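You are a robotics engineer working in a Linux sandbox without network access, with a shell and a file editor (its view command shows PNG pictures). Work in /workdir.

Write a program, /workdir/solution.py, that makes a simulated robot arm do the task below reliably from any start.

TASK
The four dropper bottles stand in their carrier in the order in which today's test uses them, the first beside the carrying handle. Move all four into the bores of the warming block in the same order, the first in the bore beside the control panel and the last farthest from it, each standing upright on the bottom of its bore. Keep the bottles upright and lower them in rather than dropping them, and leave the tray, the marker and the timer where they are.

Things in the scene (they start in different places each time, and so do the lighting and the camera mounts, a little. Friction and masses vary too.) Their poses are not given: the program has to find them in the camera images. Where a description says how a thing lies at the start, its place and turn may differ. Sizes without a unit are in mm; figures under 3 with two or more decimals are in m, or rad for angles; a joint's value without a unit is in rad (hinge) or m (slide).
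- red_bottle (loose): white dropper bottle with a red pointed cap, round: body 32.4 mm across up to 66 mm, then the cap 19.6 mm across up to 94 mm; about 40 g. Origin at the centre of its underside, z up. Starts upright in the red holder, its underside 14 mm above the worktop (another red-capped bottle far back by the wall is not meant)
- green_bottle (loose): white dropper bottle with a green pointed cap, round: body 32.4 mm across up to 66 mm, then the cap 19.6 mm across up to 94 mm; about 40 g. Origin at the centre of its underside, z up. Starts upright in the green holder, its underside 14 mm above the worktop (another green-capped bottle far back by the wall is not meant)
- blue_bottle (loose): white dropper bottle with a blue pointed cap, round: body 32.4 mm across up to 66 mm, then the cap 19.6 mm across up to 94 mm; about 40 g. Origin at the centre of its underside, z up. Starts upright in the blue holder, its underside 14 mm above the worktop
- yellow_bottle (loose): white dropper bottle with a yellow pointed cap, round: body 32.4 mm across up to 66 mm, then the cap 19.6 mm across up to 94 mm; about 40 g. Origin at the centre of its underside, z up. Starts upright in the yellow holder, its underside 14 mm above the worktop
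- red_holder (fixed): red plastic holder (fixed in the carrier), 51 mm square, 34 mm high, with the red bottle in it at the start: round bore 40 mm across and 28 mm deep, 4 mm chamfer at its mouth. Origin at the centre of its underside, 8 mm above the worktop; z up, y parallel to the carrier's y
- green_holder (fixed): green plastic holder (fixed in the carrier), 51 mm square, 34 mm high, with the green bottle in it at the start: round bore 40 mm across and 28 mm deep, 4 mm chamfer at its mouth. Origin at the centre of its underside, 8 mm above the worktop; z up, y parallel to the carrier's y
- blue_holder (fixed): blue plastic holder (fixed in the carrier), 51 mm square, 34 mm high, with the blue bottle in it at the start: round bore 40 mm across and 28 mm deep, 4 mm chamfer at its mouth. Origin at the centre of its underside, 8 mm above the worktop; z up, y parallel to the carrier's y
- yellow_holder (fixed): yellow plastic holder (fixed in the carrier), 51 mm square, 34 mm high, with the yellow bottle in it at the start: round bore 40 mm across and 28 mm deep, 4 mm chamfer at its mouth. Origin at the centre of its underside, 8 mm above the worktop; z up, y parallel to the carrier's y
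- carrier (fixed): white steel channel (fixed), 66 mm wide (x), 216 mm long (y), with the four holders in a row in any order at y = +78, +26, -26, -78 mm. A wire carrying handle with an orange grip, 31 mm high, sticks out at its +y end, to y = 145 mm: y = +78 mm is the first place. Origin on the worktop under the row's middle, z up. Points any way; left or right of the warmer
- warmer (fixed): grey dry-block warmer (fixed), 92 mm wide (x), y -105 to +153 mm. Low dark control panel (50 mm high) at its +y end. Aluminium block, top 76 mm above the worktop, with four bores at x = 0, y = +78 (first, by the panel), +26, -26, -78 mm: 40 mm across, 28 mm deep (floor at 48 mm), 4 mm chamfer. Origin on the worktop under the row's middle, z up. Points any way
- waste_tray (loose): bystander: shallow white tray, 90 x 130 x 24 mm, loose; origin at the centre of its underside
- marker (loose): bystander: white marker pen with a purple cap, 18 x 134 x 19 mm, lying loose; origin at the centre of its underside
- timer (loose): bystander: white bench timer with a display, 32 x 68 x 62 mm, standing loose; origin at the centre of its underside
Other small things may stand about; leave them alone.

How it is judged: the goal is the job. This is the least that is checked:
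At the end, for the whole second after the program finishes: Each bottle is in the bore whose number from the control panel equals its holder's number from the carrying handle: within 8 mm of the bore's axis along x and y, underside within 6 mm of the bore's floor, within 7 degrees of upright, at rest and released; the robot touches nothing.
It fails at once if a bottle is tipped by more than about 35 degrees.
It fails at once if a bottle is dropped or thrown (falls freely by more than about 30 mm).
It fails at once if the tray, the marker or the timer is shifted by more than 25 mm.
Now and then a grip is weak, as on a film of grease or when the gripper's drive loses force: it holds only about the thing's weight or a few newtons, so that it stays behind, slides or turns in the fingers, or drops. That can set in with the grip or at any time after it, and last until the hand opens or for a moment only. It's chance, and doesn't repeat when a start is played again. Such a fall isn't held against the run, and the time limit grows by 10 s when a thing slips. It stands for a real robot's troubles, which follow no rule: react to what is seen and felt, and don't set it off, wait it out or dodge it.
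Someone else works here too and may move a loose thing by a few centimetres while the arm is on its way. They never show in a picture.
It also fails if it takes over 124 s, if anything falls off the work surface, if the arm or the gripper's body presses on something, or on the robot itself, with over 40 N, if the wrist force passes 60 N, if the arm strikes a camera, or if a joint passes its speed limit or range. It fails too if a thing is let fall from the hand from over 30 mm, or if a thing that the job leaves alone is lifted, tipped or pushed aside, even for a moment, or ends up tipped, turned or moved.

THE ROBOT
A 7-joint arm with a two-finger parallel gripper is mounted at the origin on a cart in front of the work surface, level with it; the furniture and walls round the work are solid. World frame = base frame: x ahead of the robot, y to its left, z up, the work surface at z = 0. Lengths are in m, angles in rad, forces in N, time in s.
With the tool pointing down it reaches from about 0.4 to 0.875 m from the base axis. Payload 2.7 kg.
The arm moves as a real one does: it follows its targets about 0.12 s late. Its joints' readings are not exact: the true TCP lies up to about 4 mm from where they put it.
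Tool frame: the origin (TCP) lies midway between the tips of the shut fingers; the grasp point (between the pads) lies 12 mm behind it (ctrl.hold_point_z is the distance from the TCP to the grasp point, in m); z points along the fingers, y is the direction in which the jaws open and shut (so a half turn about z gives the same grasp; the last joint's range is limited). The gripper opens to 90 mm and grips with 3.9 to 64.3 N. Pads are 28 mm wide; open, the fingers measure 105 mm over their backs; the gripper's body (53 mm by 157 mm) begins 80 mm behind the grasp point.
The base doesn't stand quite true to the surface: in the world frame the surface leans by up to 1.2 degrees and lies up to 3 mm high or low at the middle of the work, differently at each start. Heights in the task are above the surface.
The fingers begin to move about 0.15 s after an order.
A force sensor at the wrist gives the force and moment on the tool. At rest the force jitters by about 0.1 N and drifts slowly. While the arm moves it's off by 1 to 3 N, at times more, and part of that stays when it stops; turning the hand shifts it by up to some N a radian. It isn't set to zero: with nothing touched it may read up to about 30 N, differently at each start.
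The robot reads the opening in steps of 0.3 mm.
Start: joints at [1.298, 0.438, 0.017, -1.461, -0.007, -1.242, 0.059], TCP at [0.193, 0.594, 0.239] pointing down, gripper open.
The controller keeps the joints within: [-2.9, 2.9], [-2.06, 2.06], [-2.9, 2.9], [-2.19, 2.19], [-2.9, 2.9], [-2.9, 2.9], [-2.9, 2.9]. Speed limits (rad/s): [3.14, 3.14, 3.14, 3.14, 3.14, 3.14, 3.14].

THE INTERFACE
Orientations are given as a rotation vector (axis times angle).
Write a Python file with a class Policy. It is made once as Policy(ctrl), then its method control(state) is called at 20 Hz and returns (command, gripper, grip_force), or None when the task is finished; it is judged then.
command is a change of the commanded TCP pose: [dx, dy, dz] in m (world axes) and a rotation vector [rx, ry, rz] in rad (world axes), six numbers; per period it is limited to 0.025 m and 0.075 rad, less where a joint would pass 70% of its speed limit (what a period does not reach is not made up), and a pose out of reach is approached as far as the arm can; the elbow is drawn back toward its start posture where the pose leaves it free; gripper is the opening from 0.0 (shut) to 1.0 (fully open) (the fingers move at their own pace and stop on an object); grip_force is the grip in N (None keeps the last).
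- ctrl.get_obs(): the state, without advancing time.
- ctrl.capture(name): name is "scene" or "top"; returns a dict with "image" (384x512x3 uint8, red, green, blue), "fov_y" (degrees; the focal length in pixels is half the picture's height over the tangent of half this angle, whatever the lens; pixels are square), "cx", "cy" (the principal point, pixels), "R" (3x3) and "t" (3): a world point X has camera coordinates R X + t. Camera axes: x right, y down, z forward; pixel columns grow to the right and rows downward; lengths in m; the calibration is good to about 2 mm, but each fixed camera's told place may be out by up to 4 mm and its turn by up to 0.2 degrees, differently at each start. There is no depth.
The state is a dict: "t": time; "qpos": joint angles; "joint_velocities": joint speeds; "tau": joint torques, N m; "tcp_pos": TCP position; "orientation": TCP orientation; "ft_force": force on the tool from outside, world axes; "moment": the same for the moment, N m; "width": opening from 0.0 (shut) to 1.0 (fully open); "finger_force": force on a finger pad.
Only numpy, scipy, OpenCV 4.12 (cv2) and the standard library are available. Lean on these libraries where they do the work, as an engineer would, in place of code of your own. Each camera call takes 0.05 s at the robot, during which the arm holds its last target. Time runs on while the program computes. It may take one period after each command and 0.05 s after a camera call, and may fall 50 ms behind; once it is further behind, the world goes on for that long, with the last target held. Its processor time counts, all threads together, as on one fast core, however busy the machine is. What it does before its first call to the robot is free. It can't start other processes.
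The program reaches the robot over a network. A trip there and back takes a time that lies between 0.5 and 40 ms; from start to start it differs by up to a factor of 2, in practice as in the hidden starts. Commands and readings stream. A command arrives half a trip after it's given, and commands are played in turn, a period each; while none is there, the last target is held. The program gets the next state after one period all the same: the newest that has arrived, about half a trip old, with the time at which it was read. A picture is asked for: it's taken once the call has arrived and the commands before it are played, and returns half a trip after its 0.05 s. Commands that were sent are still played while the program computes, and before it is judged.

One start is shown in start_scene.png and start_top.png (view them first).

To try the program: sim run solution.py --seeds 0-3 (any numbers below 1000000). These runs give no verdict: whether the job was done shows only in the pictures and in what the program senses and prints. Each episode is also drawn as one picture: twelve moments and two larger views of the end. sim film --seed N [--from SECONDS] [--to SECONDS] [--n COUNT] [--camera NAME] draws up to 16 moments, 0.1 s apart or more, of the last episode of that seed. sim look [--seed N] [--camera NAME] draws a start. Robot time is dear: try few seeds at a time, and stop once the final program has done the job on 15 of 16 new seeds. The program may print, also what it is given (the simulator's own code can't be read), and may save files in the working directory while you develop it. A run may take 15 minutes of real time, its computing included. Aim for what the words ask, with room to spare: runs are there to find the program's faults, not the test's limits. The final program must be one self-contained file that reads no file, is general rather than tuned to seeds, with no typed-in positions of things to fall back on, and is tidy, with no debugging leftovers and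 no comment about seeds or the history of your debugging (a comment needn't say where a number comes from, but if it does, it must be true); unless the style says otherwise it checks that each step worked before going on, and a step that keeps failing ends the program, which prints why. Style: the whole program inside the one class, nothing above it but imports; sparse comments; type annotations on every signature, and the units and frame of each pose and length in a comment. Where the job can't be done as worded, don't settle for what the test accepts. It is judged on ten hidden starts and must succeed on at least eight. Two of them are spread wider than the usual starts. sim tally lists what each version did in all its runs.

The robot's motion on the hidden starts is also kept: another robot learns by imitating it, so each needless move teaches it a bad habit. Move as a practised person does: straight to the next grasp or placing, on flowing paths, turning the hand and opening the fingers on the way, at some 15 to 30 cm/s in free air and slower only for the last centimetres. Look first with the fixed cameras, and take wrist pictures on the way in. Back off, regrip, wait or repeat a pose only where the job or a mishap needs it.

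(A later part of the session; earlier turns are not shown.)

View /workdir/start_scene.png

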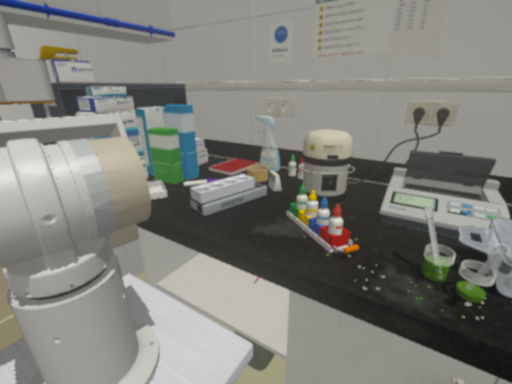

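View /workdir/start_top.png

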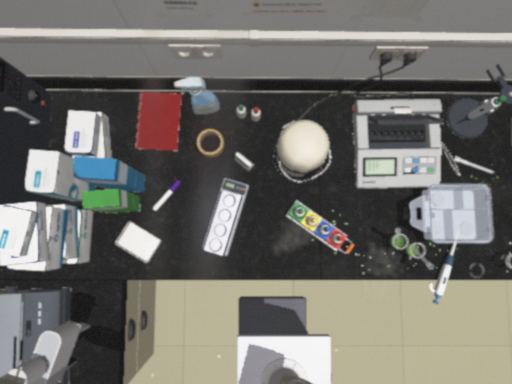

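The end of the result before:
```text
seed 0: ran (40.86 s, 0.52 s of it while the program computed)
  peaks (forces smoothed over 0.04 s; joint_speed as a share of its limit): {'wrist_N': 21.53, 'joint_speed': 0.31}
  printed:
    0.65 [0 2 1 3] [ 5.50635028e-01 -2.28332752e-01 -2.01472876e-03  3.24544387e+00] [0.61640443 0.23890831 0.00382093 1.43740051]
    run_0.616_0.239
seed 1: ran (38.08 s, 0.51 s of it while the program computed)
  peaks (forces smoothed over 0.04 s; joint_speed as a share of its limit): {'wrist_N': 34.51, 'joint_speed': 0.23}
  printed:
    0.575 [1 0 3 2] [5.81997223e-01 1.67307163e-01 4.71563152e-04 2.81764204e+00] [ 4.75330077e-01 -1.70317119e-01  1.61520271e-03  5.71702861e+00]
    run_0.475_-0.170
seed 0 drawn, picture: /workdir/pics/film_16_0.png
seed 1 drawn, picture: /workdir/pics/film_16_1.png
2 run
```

```bash
cd /workdir; cat > pl.py <<'E'
import pickle,numpy as np,cv2,sys
np.set_printoptions(precision=1,suppress=True,linewidth=200)
rows=[]
for fn in sys.argv[1:]:
    d=pickle.load(open(f'data/{fn}.pkl','rb'));L=d['log']
    last=None
    for k,s in enumerate(L):
        if s['tag']!=last: f0=s['ft_force'];m0=s['moment'];last=s['tag'];print('--',last,s['qpos'].round(2))
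        if s['t']<28 and (s['tag'] in('close','down','open') and k%2==0 or s['tag'].startswith(('probe','in')) and k%3==0 or k%12==0): print('%.2f'%s['t'],(s['cmd']-d['bores'][0])*1e3,(s['tcp_pos']-s['cmd'])*1e3,s['ft_force']-f0,(s['moment']-m0)*10,'%.1f %.1f'%(s['width']*90,s['finger_force'])) if fn==sys.argv[1] else 0
    r=[]
    for tag,s,sc,tp in d['pics']:
        p=sc['R']@s['tcp_pos']+sc['t'];u,v=(p[:2]/p[2]*sc['f']+sc['centre']).astype(int)
        r.append(cv2.resize(sc['image'][v-50:v+30,u-30:u+30],None,fx=5,fy=5,interpolation=cv2.INTER_CUBIC))
    rows+=[np.hstack(r[:5]),np.hstack(r[5:])]
cv2.imwrite('a.png',np.vstack(rows)[...,::-1])
cv2.imwrite('b.png',np.vstack([np.hstack([p[k]['image'] for p in d['pics'][1:4]]) for k in(2,3)])[...,::-1])
E
python3 pl.py run_0.616_0.239 run_0.475_-0.170
```

View /workdir/a.png

View /workdir/b.png

View /workdir/pics/film_16_0.png

```text
--  [ 1.3  0.4  0.  -1.5 -0.  -1.2  0.1]
0.00 [-346.3  345.4  185.7] [0. 0. 0.] [0. 0. 0.] [0. 0. 0.] 90.1 0.0
-- go [ 1.3  0.4  0.  -1.5 -0.  -1.2  0.1]
1.25 [-332.7  311.8  184.6] [-8.3 19.1  1.6] [-0.4  0.3  0. ] [ 0.   0.3 -0. ] 55.0 0.0
1.85 [-293.8  216.2  181.4] [-13.8  35.2   2.3] [ 1.   0.2 -0.8] [ 0.2 -0.   0. ] 54.0 0.0
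2.45 [-235.4   72.6  176.7] [-19.2  48.1   2.9] [-0.3  1.7 -0.7] [ 0.3 -0.  -0.1] 54.0 0.0
3.05 [-166.3  -97.4  171.1] [-22.   54.    3.1] [-0.2 -1.3  1.3] [ 0.3 -0.2 -0. ] 54.0 0.0
3.65 [ -96.8 -268.5  165.5] [-25.7  51.3   3.1] [-1.2  0.2 -1.1] [ 0.6  0.  -0. ] 54.0 0.0
4.25 [ -37.1 -415.1  160.7] [-21.7  36.5   4.4] [ 0.2 -1.   0.8] [ 0.7 -0.1  0.1] 54.0 0.0
4.85 [   3.7 -515.5  157.4] [-15.8  20.9   4.9] [ 0.1 -1.  -0.8] [ 0.7 -0.1  0.1] 54.0 0.0
5.45 [  19.5 -554.5  156.1] [-2.3  5.2  1.2] [-0.4 -0.   0.2] [ 0.7 -0.2  0. ] 54.0 0.0
6.05 [  19.6 -554.8   95.2] [ 1.2  0.2 33.3] [-0.2  0.3  0.5] [ 1.  -0.1  0. ] 54.0 0.0
6.65 [  19.6 -554.8    1.3] [ 0.1  0.7 20.5] [ 0.9 -0.2 -0.7] [ 0.9 -0.3  0.1] 54.0 0.0
-- close [-0.4  0.7 -0.1 -1.6  0.1 -0.9 -2.2]
7.25 [  19.6 -554.8   -3.9] [-0.1  0.5 -0.5] [0. 0. 0.] [0. 0. 0.] 54.0 0.0
7.49 [  19.6 -554.8   -3.9] [-0.5  0.7 -1.3] [ 0.2 -0.3  0.6] [-0.1 -0.   0.1] 54.0 0.0
7.59 [  19.6 -554.8   -3.9] [-0.6  0.6 -1.5] [ 0.4 -0.2  0.3] [-0.  -0.1  0.1] 53.1 0.0
7.69 [  19.6 -554.8   -3.9] [-0.5  0.7 -1.3] [0.4 0.2 0.5] [-0.  -0.1 -0. ] 43.7 0.0
7.79 [  19.6 -554.8   -3.9] [-0.3  0.6 -0.4] [ 1.   0.4 -0.3] [ 0.1 -0.9 -0.1] 32.4 13.9
7.89 [  19.6 -554.8   -3.9] [-0.2  0.6  0.2] [0.5 0.  0.3] [-0.   0.1  0. ] 32.1 20.0
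7.99 [  19.6 -554.8   -3.9] [0.1 0.5 0.6] [-0.1 -0.6  0. ] [-0.1 -0.1  0. ] 32.1 20.0
8.09 [  19.6 -554.8   -3.9] [0.2 0.4 0.8] [0.3 0.2 0.3] [ 0. -0. -0.] 32.1 20.0
8.19 [  19.6 -554.8   -3.9] [0.2 0.4 0.9] [0.4 0.1 0.4] [-0.  0.  0.] 32.1 20.0
8.29 [  19.6 -554.8   -3.9] [0.2 0.4 0.9] [0.3 0.  0.1] [-0.  -0.   0.1] 32.1 20.0
-- lift [-0.4  0.7 -0.1 -1.6  0.1 -0.9 -2.2]
8.74 [  19.6 -554.8   10.3] [  0.5   0.1 -12.1] [-0.8  0.2 -0.6] [-0.  3. -0.] 32.1 20.0
9.34 [  19.6 -554.8  113.3] [ -0.4   0.7 -33.3] [ 0.9  0.4 -0.4] [-0.  -0.2 -0.1] 32.1 20.0
10.09 [  19.5 -550.7  156.1] [ 0.2 -3.6  0.8] [-0.4 -0.1 -0. ] [-0.1  0.2 -0. ] 32.1 20.0
10.69 [  16.2 -459.   157.1] [  1.3 -39.4   0.9] [ 1.6 -1.1  1.7] [ 0.1 -0.1 -0.1] 32.1 20.0
11.29 [  10.1 -285.3  159. ] [  2.1 -56.5   0.7] [-1.7 -1.3  0.1] [0.6 0.3 0.3] 32.1 20.0
11.89 [   3.8 -108.   160.9] [  0.1 -48.8   0.6] [-0.1 -2.5 -1.8] [1.5 0.6 0.7] 32.1 20.0
12.49 [  0.3  -7.2 161.9] [ -0.  -18.5   1.9] [-1.3  1.5 -0.3] [1.9 1.1 1.1] 32.1 20.0
13.09 [  0.    0.  119.5] [ 3.4  1.4 31.9] [ 0.2 -0.1  0.4] [1.7 1.1 1.2] 32.1 20.0
13.69 [ 0.  0. 77.] [0.2 0.2 1. ] [-0.3 -0.3 -0.1] [1.6 1.2 1. ] 32.1 20.0
-- in [ 0.4  0.5  0.2 -1.7 -0.1 -1.  -2.5]
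14.14 [ 0.   0.  76.4] [-1.8 -0.7  0.2] [ 0.6  0.2 -0.7] [ 0.  -0.1  0.1] 32.1 20.0
14.29 [ 0.   0.  73.6] [-1.2 -0.2  3. ] [ 0.7  0.4 -0.1] [ 0.  -0.2  0.1] 32.1 20.0
14.44 [ 0.   0.  68.8] [-0.1  0.2  6.2] [ 0.7 -0.1 -0.9] [-0.1 -0.   0.2] 32.1 20.0
14.59 [ 0.  0. 63.] [1.  0.8 8.4] [ 0.7  0.  -0.7] [-0.2 -0.   0.1] 32.1 20.0
14.74 [ 0.   0.  57.2] [2.8 1.7 9.8] [ 0.4 -0.5 -0.6] [-0.2  0.   0.1] 32.1 20.0
14.89 [ 0.   0.  52.4] [2.1 1.4 8.2] [ 0.2 -0.8 -0. ] [-0.7  0.6  0.1] 32.1 20.0
15.04 [ 0.   0.  49.6] [1.  0.8 5.3] [-0.1 -0.3 -0.4] [-0.1 -0.   0.1] 32.1 20.0
15.19 [ 0.  0. 49.] [0.4 0.5 1.9] [ 1.   0.1 -0.1] [-0.2 -0.   0.1] 32.1 20.0
15.34 [ 0.  0. 49.] [0.1 0.4 0.8] [ 0.4 -0.3 -0.6] [-0.1 -0.2  0.1] 32.1 20.0
15.49 [ 0.  0. 49.] [-0.4  0.1  0.5] [ 0.3 -0.3 -0.4] [-0.1 -0.   0. ] 32.1 20.0
-- probe0.0 [ 0.4  0.5  0.1 -1.7 -0.1 -0.9 -2.5]
15.64 [ 0.1  0.6 49. ] [-1.  -0.8  0.2] [ 0.6  0.1 -0.3] [ 0.1 -0.2  0.1] 32.1 20.0
15.79 [ 0.2  1.5 49. ] [-1.8 -1.7 -0.4] [ 0.7  0.8 -0.4] [ 0.2 -0.   0.1] 32.1 20.0
15.94 [ 0.3  2.4 49. ] [-1.5 -1.5 -0.3] [ 0.1  1.1 -0.4] [ 0.3  0.  -0. ] 32.1 20.0
16.09 [ 0.4  3.3 49. ] [-0.2 -0.8  0.4] [-0.6 -0.   0.2] [-1.9  1.9 -0. ] 32.1 20.0
16.24 [ 0.6  4.2 49. ] [-0.1 -1.6  0.3] [-2.  -2.1  0.5] [-5.9  4.9 -0. ] 32.1 20.0
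-- back [ 0.5  0.5  0.1 -1.7 -0.  -0.9 -2.5]
16.84 [ 0.  0. 49.] [0.2 2.1 0.5] [ 2.5  3.5 -0.3] [ 7.9 -4.9  0.1] 32.1 20.0
-- probe3.1 [ 0.5  0.5  0.  -1.7 -0.  -0.9 -2.5]
17.14 [-0.1 -0.9 49. ] [0.7 1.8 0.7] [ 0.4  0.8 -0.1] [ 0.1  0.1 -0. ] 32.1 20.0
17.29 [-0.2 -1.8 49. ] [1.  2.  0.8] [ 0.1  0.1 -0.5] [ 0.1  0.1 -0. ] 32.1 20.0
17.44 [-0.4 -2.7 49. ] [1.4 2.1 0.8] [ 0.  -0.1 -0.9] [ 0.1  0.2 -0.1] 32.1 20.0
17.59 [-0.5 -3.6 49. ] [1.8 2.2 0.9] [-0.1  0.4 -1.2] [-0.   0.3 -0.1] 32.1 20.0
17.74 [-0.6 -4.5 49. ] [0.8 1.7 0.1] [-0.6  0.6 -0.5] [ 0.2  0.3 -0.1] 32.1 20.0
17.89 [-0.7 -5.4 49. ] [ 0.3  1.5 -0.1] [ 0.3  1.4 -0.7] [0.2 0.  0. ] 32.1 20.0
18.04 [-0.8 -6.2 49. ] [0.4 1.5 0.6] [ 0.4  0.9 -0.2] [ 1.   0.4 -0. ] 32.1 20.0
18.19 [-1.  -7.1 49. ] [0.2 2.1 0.9] [-0.1  1.7 -0.7] [ 3.5  0.8 -0. ] 32.1 20.0
-- back [ 0.5  0.5  0.  -1.7 -0.  -0.9 -2.5]
18.64 [-0.2 -1.6 49. ] [-0.9 -3.6  1.1] [ 0.2 -0.3  0.4] [-1.6 -1.8  0. ] 32.1 20.0
-- probe1.6 [ 0.5  0.5  0.  -1.7 -0.  -0.9 -2.5]
19.09 [-0.3  0.  49. ] [0.5 0.2 2.2] [0. 0. 0.] [0. 0. 0.] 32.1 20.0
19.24 [-1.2  0.2 49. ] [ 1.6 -0.6  1.3] [-0.3  0.4  0.5] [-0.3 -0.1 -0.1] 32.1 20.0
19.39 [-2.1  0.3 49. ] [1.8 0.1 1.3] [-0.2  0.3  0. ] [-0.1  0.1 -0. ] 32.1 20.0
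19.54 [-3.   0.4 49. ] [2.3 0.7 1.3] [0.2 0.1 0.5] [-0.2 -0.1 -0.1] 32.1 20.0
19.69 [-3.9  0.5 49. ] [2.8 1.  1.3] [0.3 0.3 0.5] [-0.2 -0.  -0.1] 32.1 20.0
19.84 [-4.8  0.6 49. ] [1.6 0.4 0.2] [-0.3  0.  -0.2] [-0.1  0.  -0.1] 32.1 20.0
19.99 [-5.6  0.8 49. ] [ 0.6 -0.1 -1. ] [0.5 0.3 0.7] [-0.1 -0.1 -0. ] 32.1 20.0
20.14 [-6.5  0.9 49. ] [ 0.9 -0.1 -1.2] [ 0.8 -0.   0.3] [-0.3 -1.7 -0.1] 32.1 20.0
20.29 [-7.4  1.  49. ] [ 1.5 -0.   0.1] [ 1.5 -0.1  0.1] [-0.7 -3.6 -0. ] 32.1 20.0
-- back [ 0.5  0.5 -0.  -1.7  0.  -0.9 -2.5]
20.44 [-7.8  1.1 49. ] [ 1.6 -0.   0.9] [0. 0. 0.] [0. 0. 0.] 32.1 20.0
21.04 [ 0.  0. 49.] [-1.9  2.7  2.6] [-3.5  0.2  0.6] [ 0.8  7.  -0.1] 32.1 20.0
-- probe-1.6 [ 0.5  0.5 -0.  -1.7  0.  -0.9 -2.5]
21.19 [ 0.3 -0.  49. ] [-1.2  2.1  1.5] [0. 0. 0.] [0. 0. 0.] 32.1 20.0
21.34 [ 1.2 -0.2 49. ] [-1.6  1.7  1. ] [-0.4  0.2 -0.1] [ 0.2  0.1 -0.1] 32.1 20.0
21.49 [ 2.1 -0.3 49. ] [-1.2  1.1  0.9] [-0.7  0.4 -0.8] [ 0.2  0.1 -0.1] 32.1 20.0
21.64 [ 3.  -0.4 49. ] [-0.9  0.4  0.9] [-0.5  0.4 -0.9] [0.2 0.9 0. ] 32.1 20.0
21.79 [ 3.9 -0.5 49. ] [-1.5  0.4  0.7] [-1.8  0.9 -0.2] [0.8 4.3 0. ] 32.1 20.0
-- back [ 0.5  0.5 -0.  -1.7  0.  -0.9 -2.5]
22.24 [ 0.4 -0.1 49. ] [ 2.5 -0.3  0.5] [-1.2  1.3 -0.3] [2.7 2.5 0.1] 32.1 20.0
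-- down [ 0.5  0.5 -0.  -1.7  0.  -0.9 -2.5]
22.64 [ 0.  0. 48.] [ 1.9 -1.2  0.3] [0. 0. 0.] [0. 0. 0.] 32.1 20.0
22.74 [ 0.  0. 46.] [ 1.7 -0.5  3.1] [0.9 0.1 0.6] [ 0.1 -1.1  0.1] 32.1 20.0
22.84 [ 0.  0. 44.] [ 1.4 -0.   4.7] [1.2 0.7 0.2] [ 0.1 -1.1  0.1] 32.1 20.0
22.94 [ 0.  0. 42.] [1.1 0.3 5.9] [0.7 0.7 0.5] [-0. -1.  0.] 32.1 20.0
23.04 [ 0.  0. 40.] [1.1 0.6 7.3] [ 0.7 -0.1  0.6] [-0.2 -0.9  0.1] 32.1 20.0
23.14 [ 0.  0. 38.] [1.2 0.8 8.4] [0.4 0.1 0.5] [-0.7 -0.1  0.1] 32.1 20.0
23.24 [ 0.  0. 36.] [1.1 0.9 7.8] [0.1 0.1 0.7] [-0.2 -0.6  0.1] 32.1 20.0
23.34 [ 0.  0. 34.] [0.8 0.8 6.6] [1.2 0.5 0.3] [-0. -1.  0.] 32.1 20.0
23.44 [ 0.  0. 32.] [0.6 0.3 5.6] [0.5 0.8 0.3] [-0.1 -0.9  0.1] 32.1 20.0
23.54 [ 0.  0. 31.] [ 0.6 -0.   4.9] [-2.  0. 19.] [0.6 5.3 0.4] 32.1 20.0
23.64 [ 0.  0. 31.] [1.5 0.2 4.8] [-2.2 -0.9 20.1] [-1.   4.9  0.1] 32.1 20.0
23.74 [ 0.  0. 31.] [1.6 0.2 4.8] [-3.  -1.  21.8] [-0.2  6.9  0.2] 32.1 20.0
23.84 [ 0.  0. 31.] [1.7 0.2 4.8] [-3.6 -1.2 22.2] [-0.6  8.3  0.2] 32.1 20.0
-- open [ 0.5  0.5 -0.  -1.7  0.  -0.9 -2.5]
23.94 [ 0.  0. 31.] [1.7 0.1 4.8] [0. 0. 0.] [0. 0. 0.] 32.1 20.0
24.04 [ 0.  0. 31.] [1.7 0.1 4.8] [-0.2  0.  -0.8] [ 0.1 -0.4 -0.2] 32.1 20.0
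24.14 [ 0.  0. 31.] [1.6 0.1 4.3] [  2.9   0.3 -20.9] [-0.8 -7.7 -0.1] 33.0 0.0
24.24 [ 0.  0. 31.] [ 0.8 -0.   1.8] [  4.8   1.2 -21. ] [ 0.1 -8.5 -0.1] 42.4 0.0
24.34 [ 0.  0. 31.] [ 0.4 -0.2  0.8] [  4.    0.4 -20.6] [-0.1 -8.7 -0.2] 51.9 0.0
24.44 [ 0.  0. 31.] [ 0.3 -0.3  0.6] [  3.8   0.8 -20.6] [-0.1 -8.7 -0.2] 53.7 0.0
24.54 [ 0.  0. 31.] [ 0.3 -0.3  0.6] [  3.9   1.  -20.7] [ 0.1 -8.7 -0.1] 54.0 0.0
24.64 [ 0.  0. 31.] [ 0.2 -0.   0.6] [  3.7   1.3 -20.9] [ 0.1 -8.5 -0.2] 54.0 0.0
-- out [ 0.5  0.5 -0.  -1.7  0.  -0.9 -2.5]
25.39 [  0.    0.  154.5] [ -3.2  -0.4 -52.5] [-0.6  0.4 -0.3] [-0.  -0.5  0.1] 54.0 0.0
-- go [ 0.5  0.4 -0.  -1.6  0.  -1.1 -2.5]
25.99 [  0.5 -61.4 161.4] [-0.2 38.1  1.8] [-2.9  0.8  0.6] [0.  0.2 0. ] 54.0 0.0
26.59 [   2.1 -239.8  159.6] [-0.6 58.7  2.1] [-2.2  1.4  1.6] [-0.5 -0.7 -0.6] 54.0 0.0
27.19 [   3.3 -383.6  158.2] [-2.9 30.3  3.5] [-2.1  0.9  1.9] [-1.8 -0.8 -1.1] 54.0 0.0
27.79 [   3.5 -399.6  131.1] [ 2.2 -0.2 24.2] [-0.1  1.9  1.1] [-1.7 -1.4 -1.2] 54.0 0.0
-- close [-0.1  0.6 -0.2 -1.8  0.1 -0.8 -2. ]
-- lift [-0.1  0.6 -0.1 -1.8  0.1 -0.8 -2. ]
-- in [ 0.2  0.7  0.2 -1.3 -0.1 -1.2 -2.6]
-- down [ 0.3  0.7  0.1 -1.3 -0.1 -1.1 -2.6]
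-- open [ 0.3  0.8  0.1 -1.3 -0.1 -1.1 -2.6]
-- out [ 0.3  0.8  0.1 -1.3 -0.1 -1.1 -2.6]
--  [ 1.3  0.4  0.  -1.5 -0.  -1.2  0.1]
-- go [ 1.3  0.4  0.  -1.5 -0.  -1.2  0.1]
-- close [ 0.3  0.6 -0.1 -1.8  0.1 -0.8 -1.1]
-- lift [ 0.3  0.6 -0.1 -1.8  0.1 -0.8 -1.1]
-- in [-0.   0.4 -0.1 -1.8  0.1 -0.9 -1.2]
-- probe0.0 [-0.1  0.4 -0.1 -1.9  0.1 -0.9 -1.2]
-- back [-0.1  0.4 -0.1 -1.9  0.1 -0.9 -1.2]
-- probe3.1 [-0.1  0.4 -0.1 -1.9  0.1 -0.9 -1.2]
-- back [-0.1  0.4 -0.1 -1.9  0.  -0.8 -1.2]
-- probe1.6 [-0.1  0.4 -0.1 -1.9  0.  -0.8 -1.2]
-- back [-0.1  0.4 -0.1 -1.9  0.  -0.9 -1.2]
-- probe-1.6 [-0.1  0.4 -0.1 -1.9  0.  -0.9 -1.2]
-- back [-0.1  0.4 -0.1 -1.9  0.  -0.8 -1.2]
-- down [-0.1  0.4 -0.1 -1.9  0.  -0.8 -1.2]
-- open [-0.1  0.4 -0.1 -1.9  0.  -0.8 -1.2]
-- out [-0.1  0.5 -0.1 -1.9  0.  -0.8 -1.2]
-- go [-0.1  0.3 -0.1 -1.8  0.  -1.1 -1.2]
-- close [ 0.4  0.7  0.1 -1.6 -0.1 -0.9 -0.8]
-- lift [ 0.4  0.7  0.1 -1.6 -0.  -0.9 -0.8]
-- in [-0.3  0.3 -0.2 -1.9  0.1 -0.9 -1.5]
-- down [-0.3  0.4 -0.1 -1.9  0.1 -0.8 -1.5]
-- open [-0.3  0.4 -0.1 -1.9  0.1 -0.8 -1.5]
-- out [-0.3  0.4 -0.1 -1.9  0.1 -0.8 -1.5]
```

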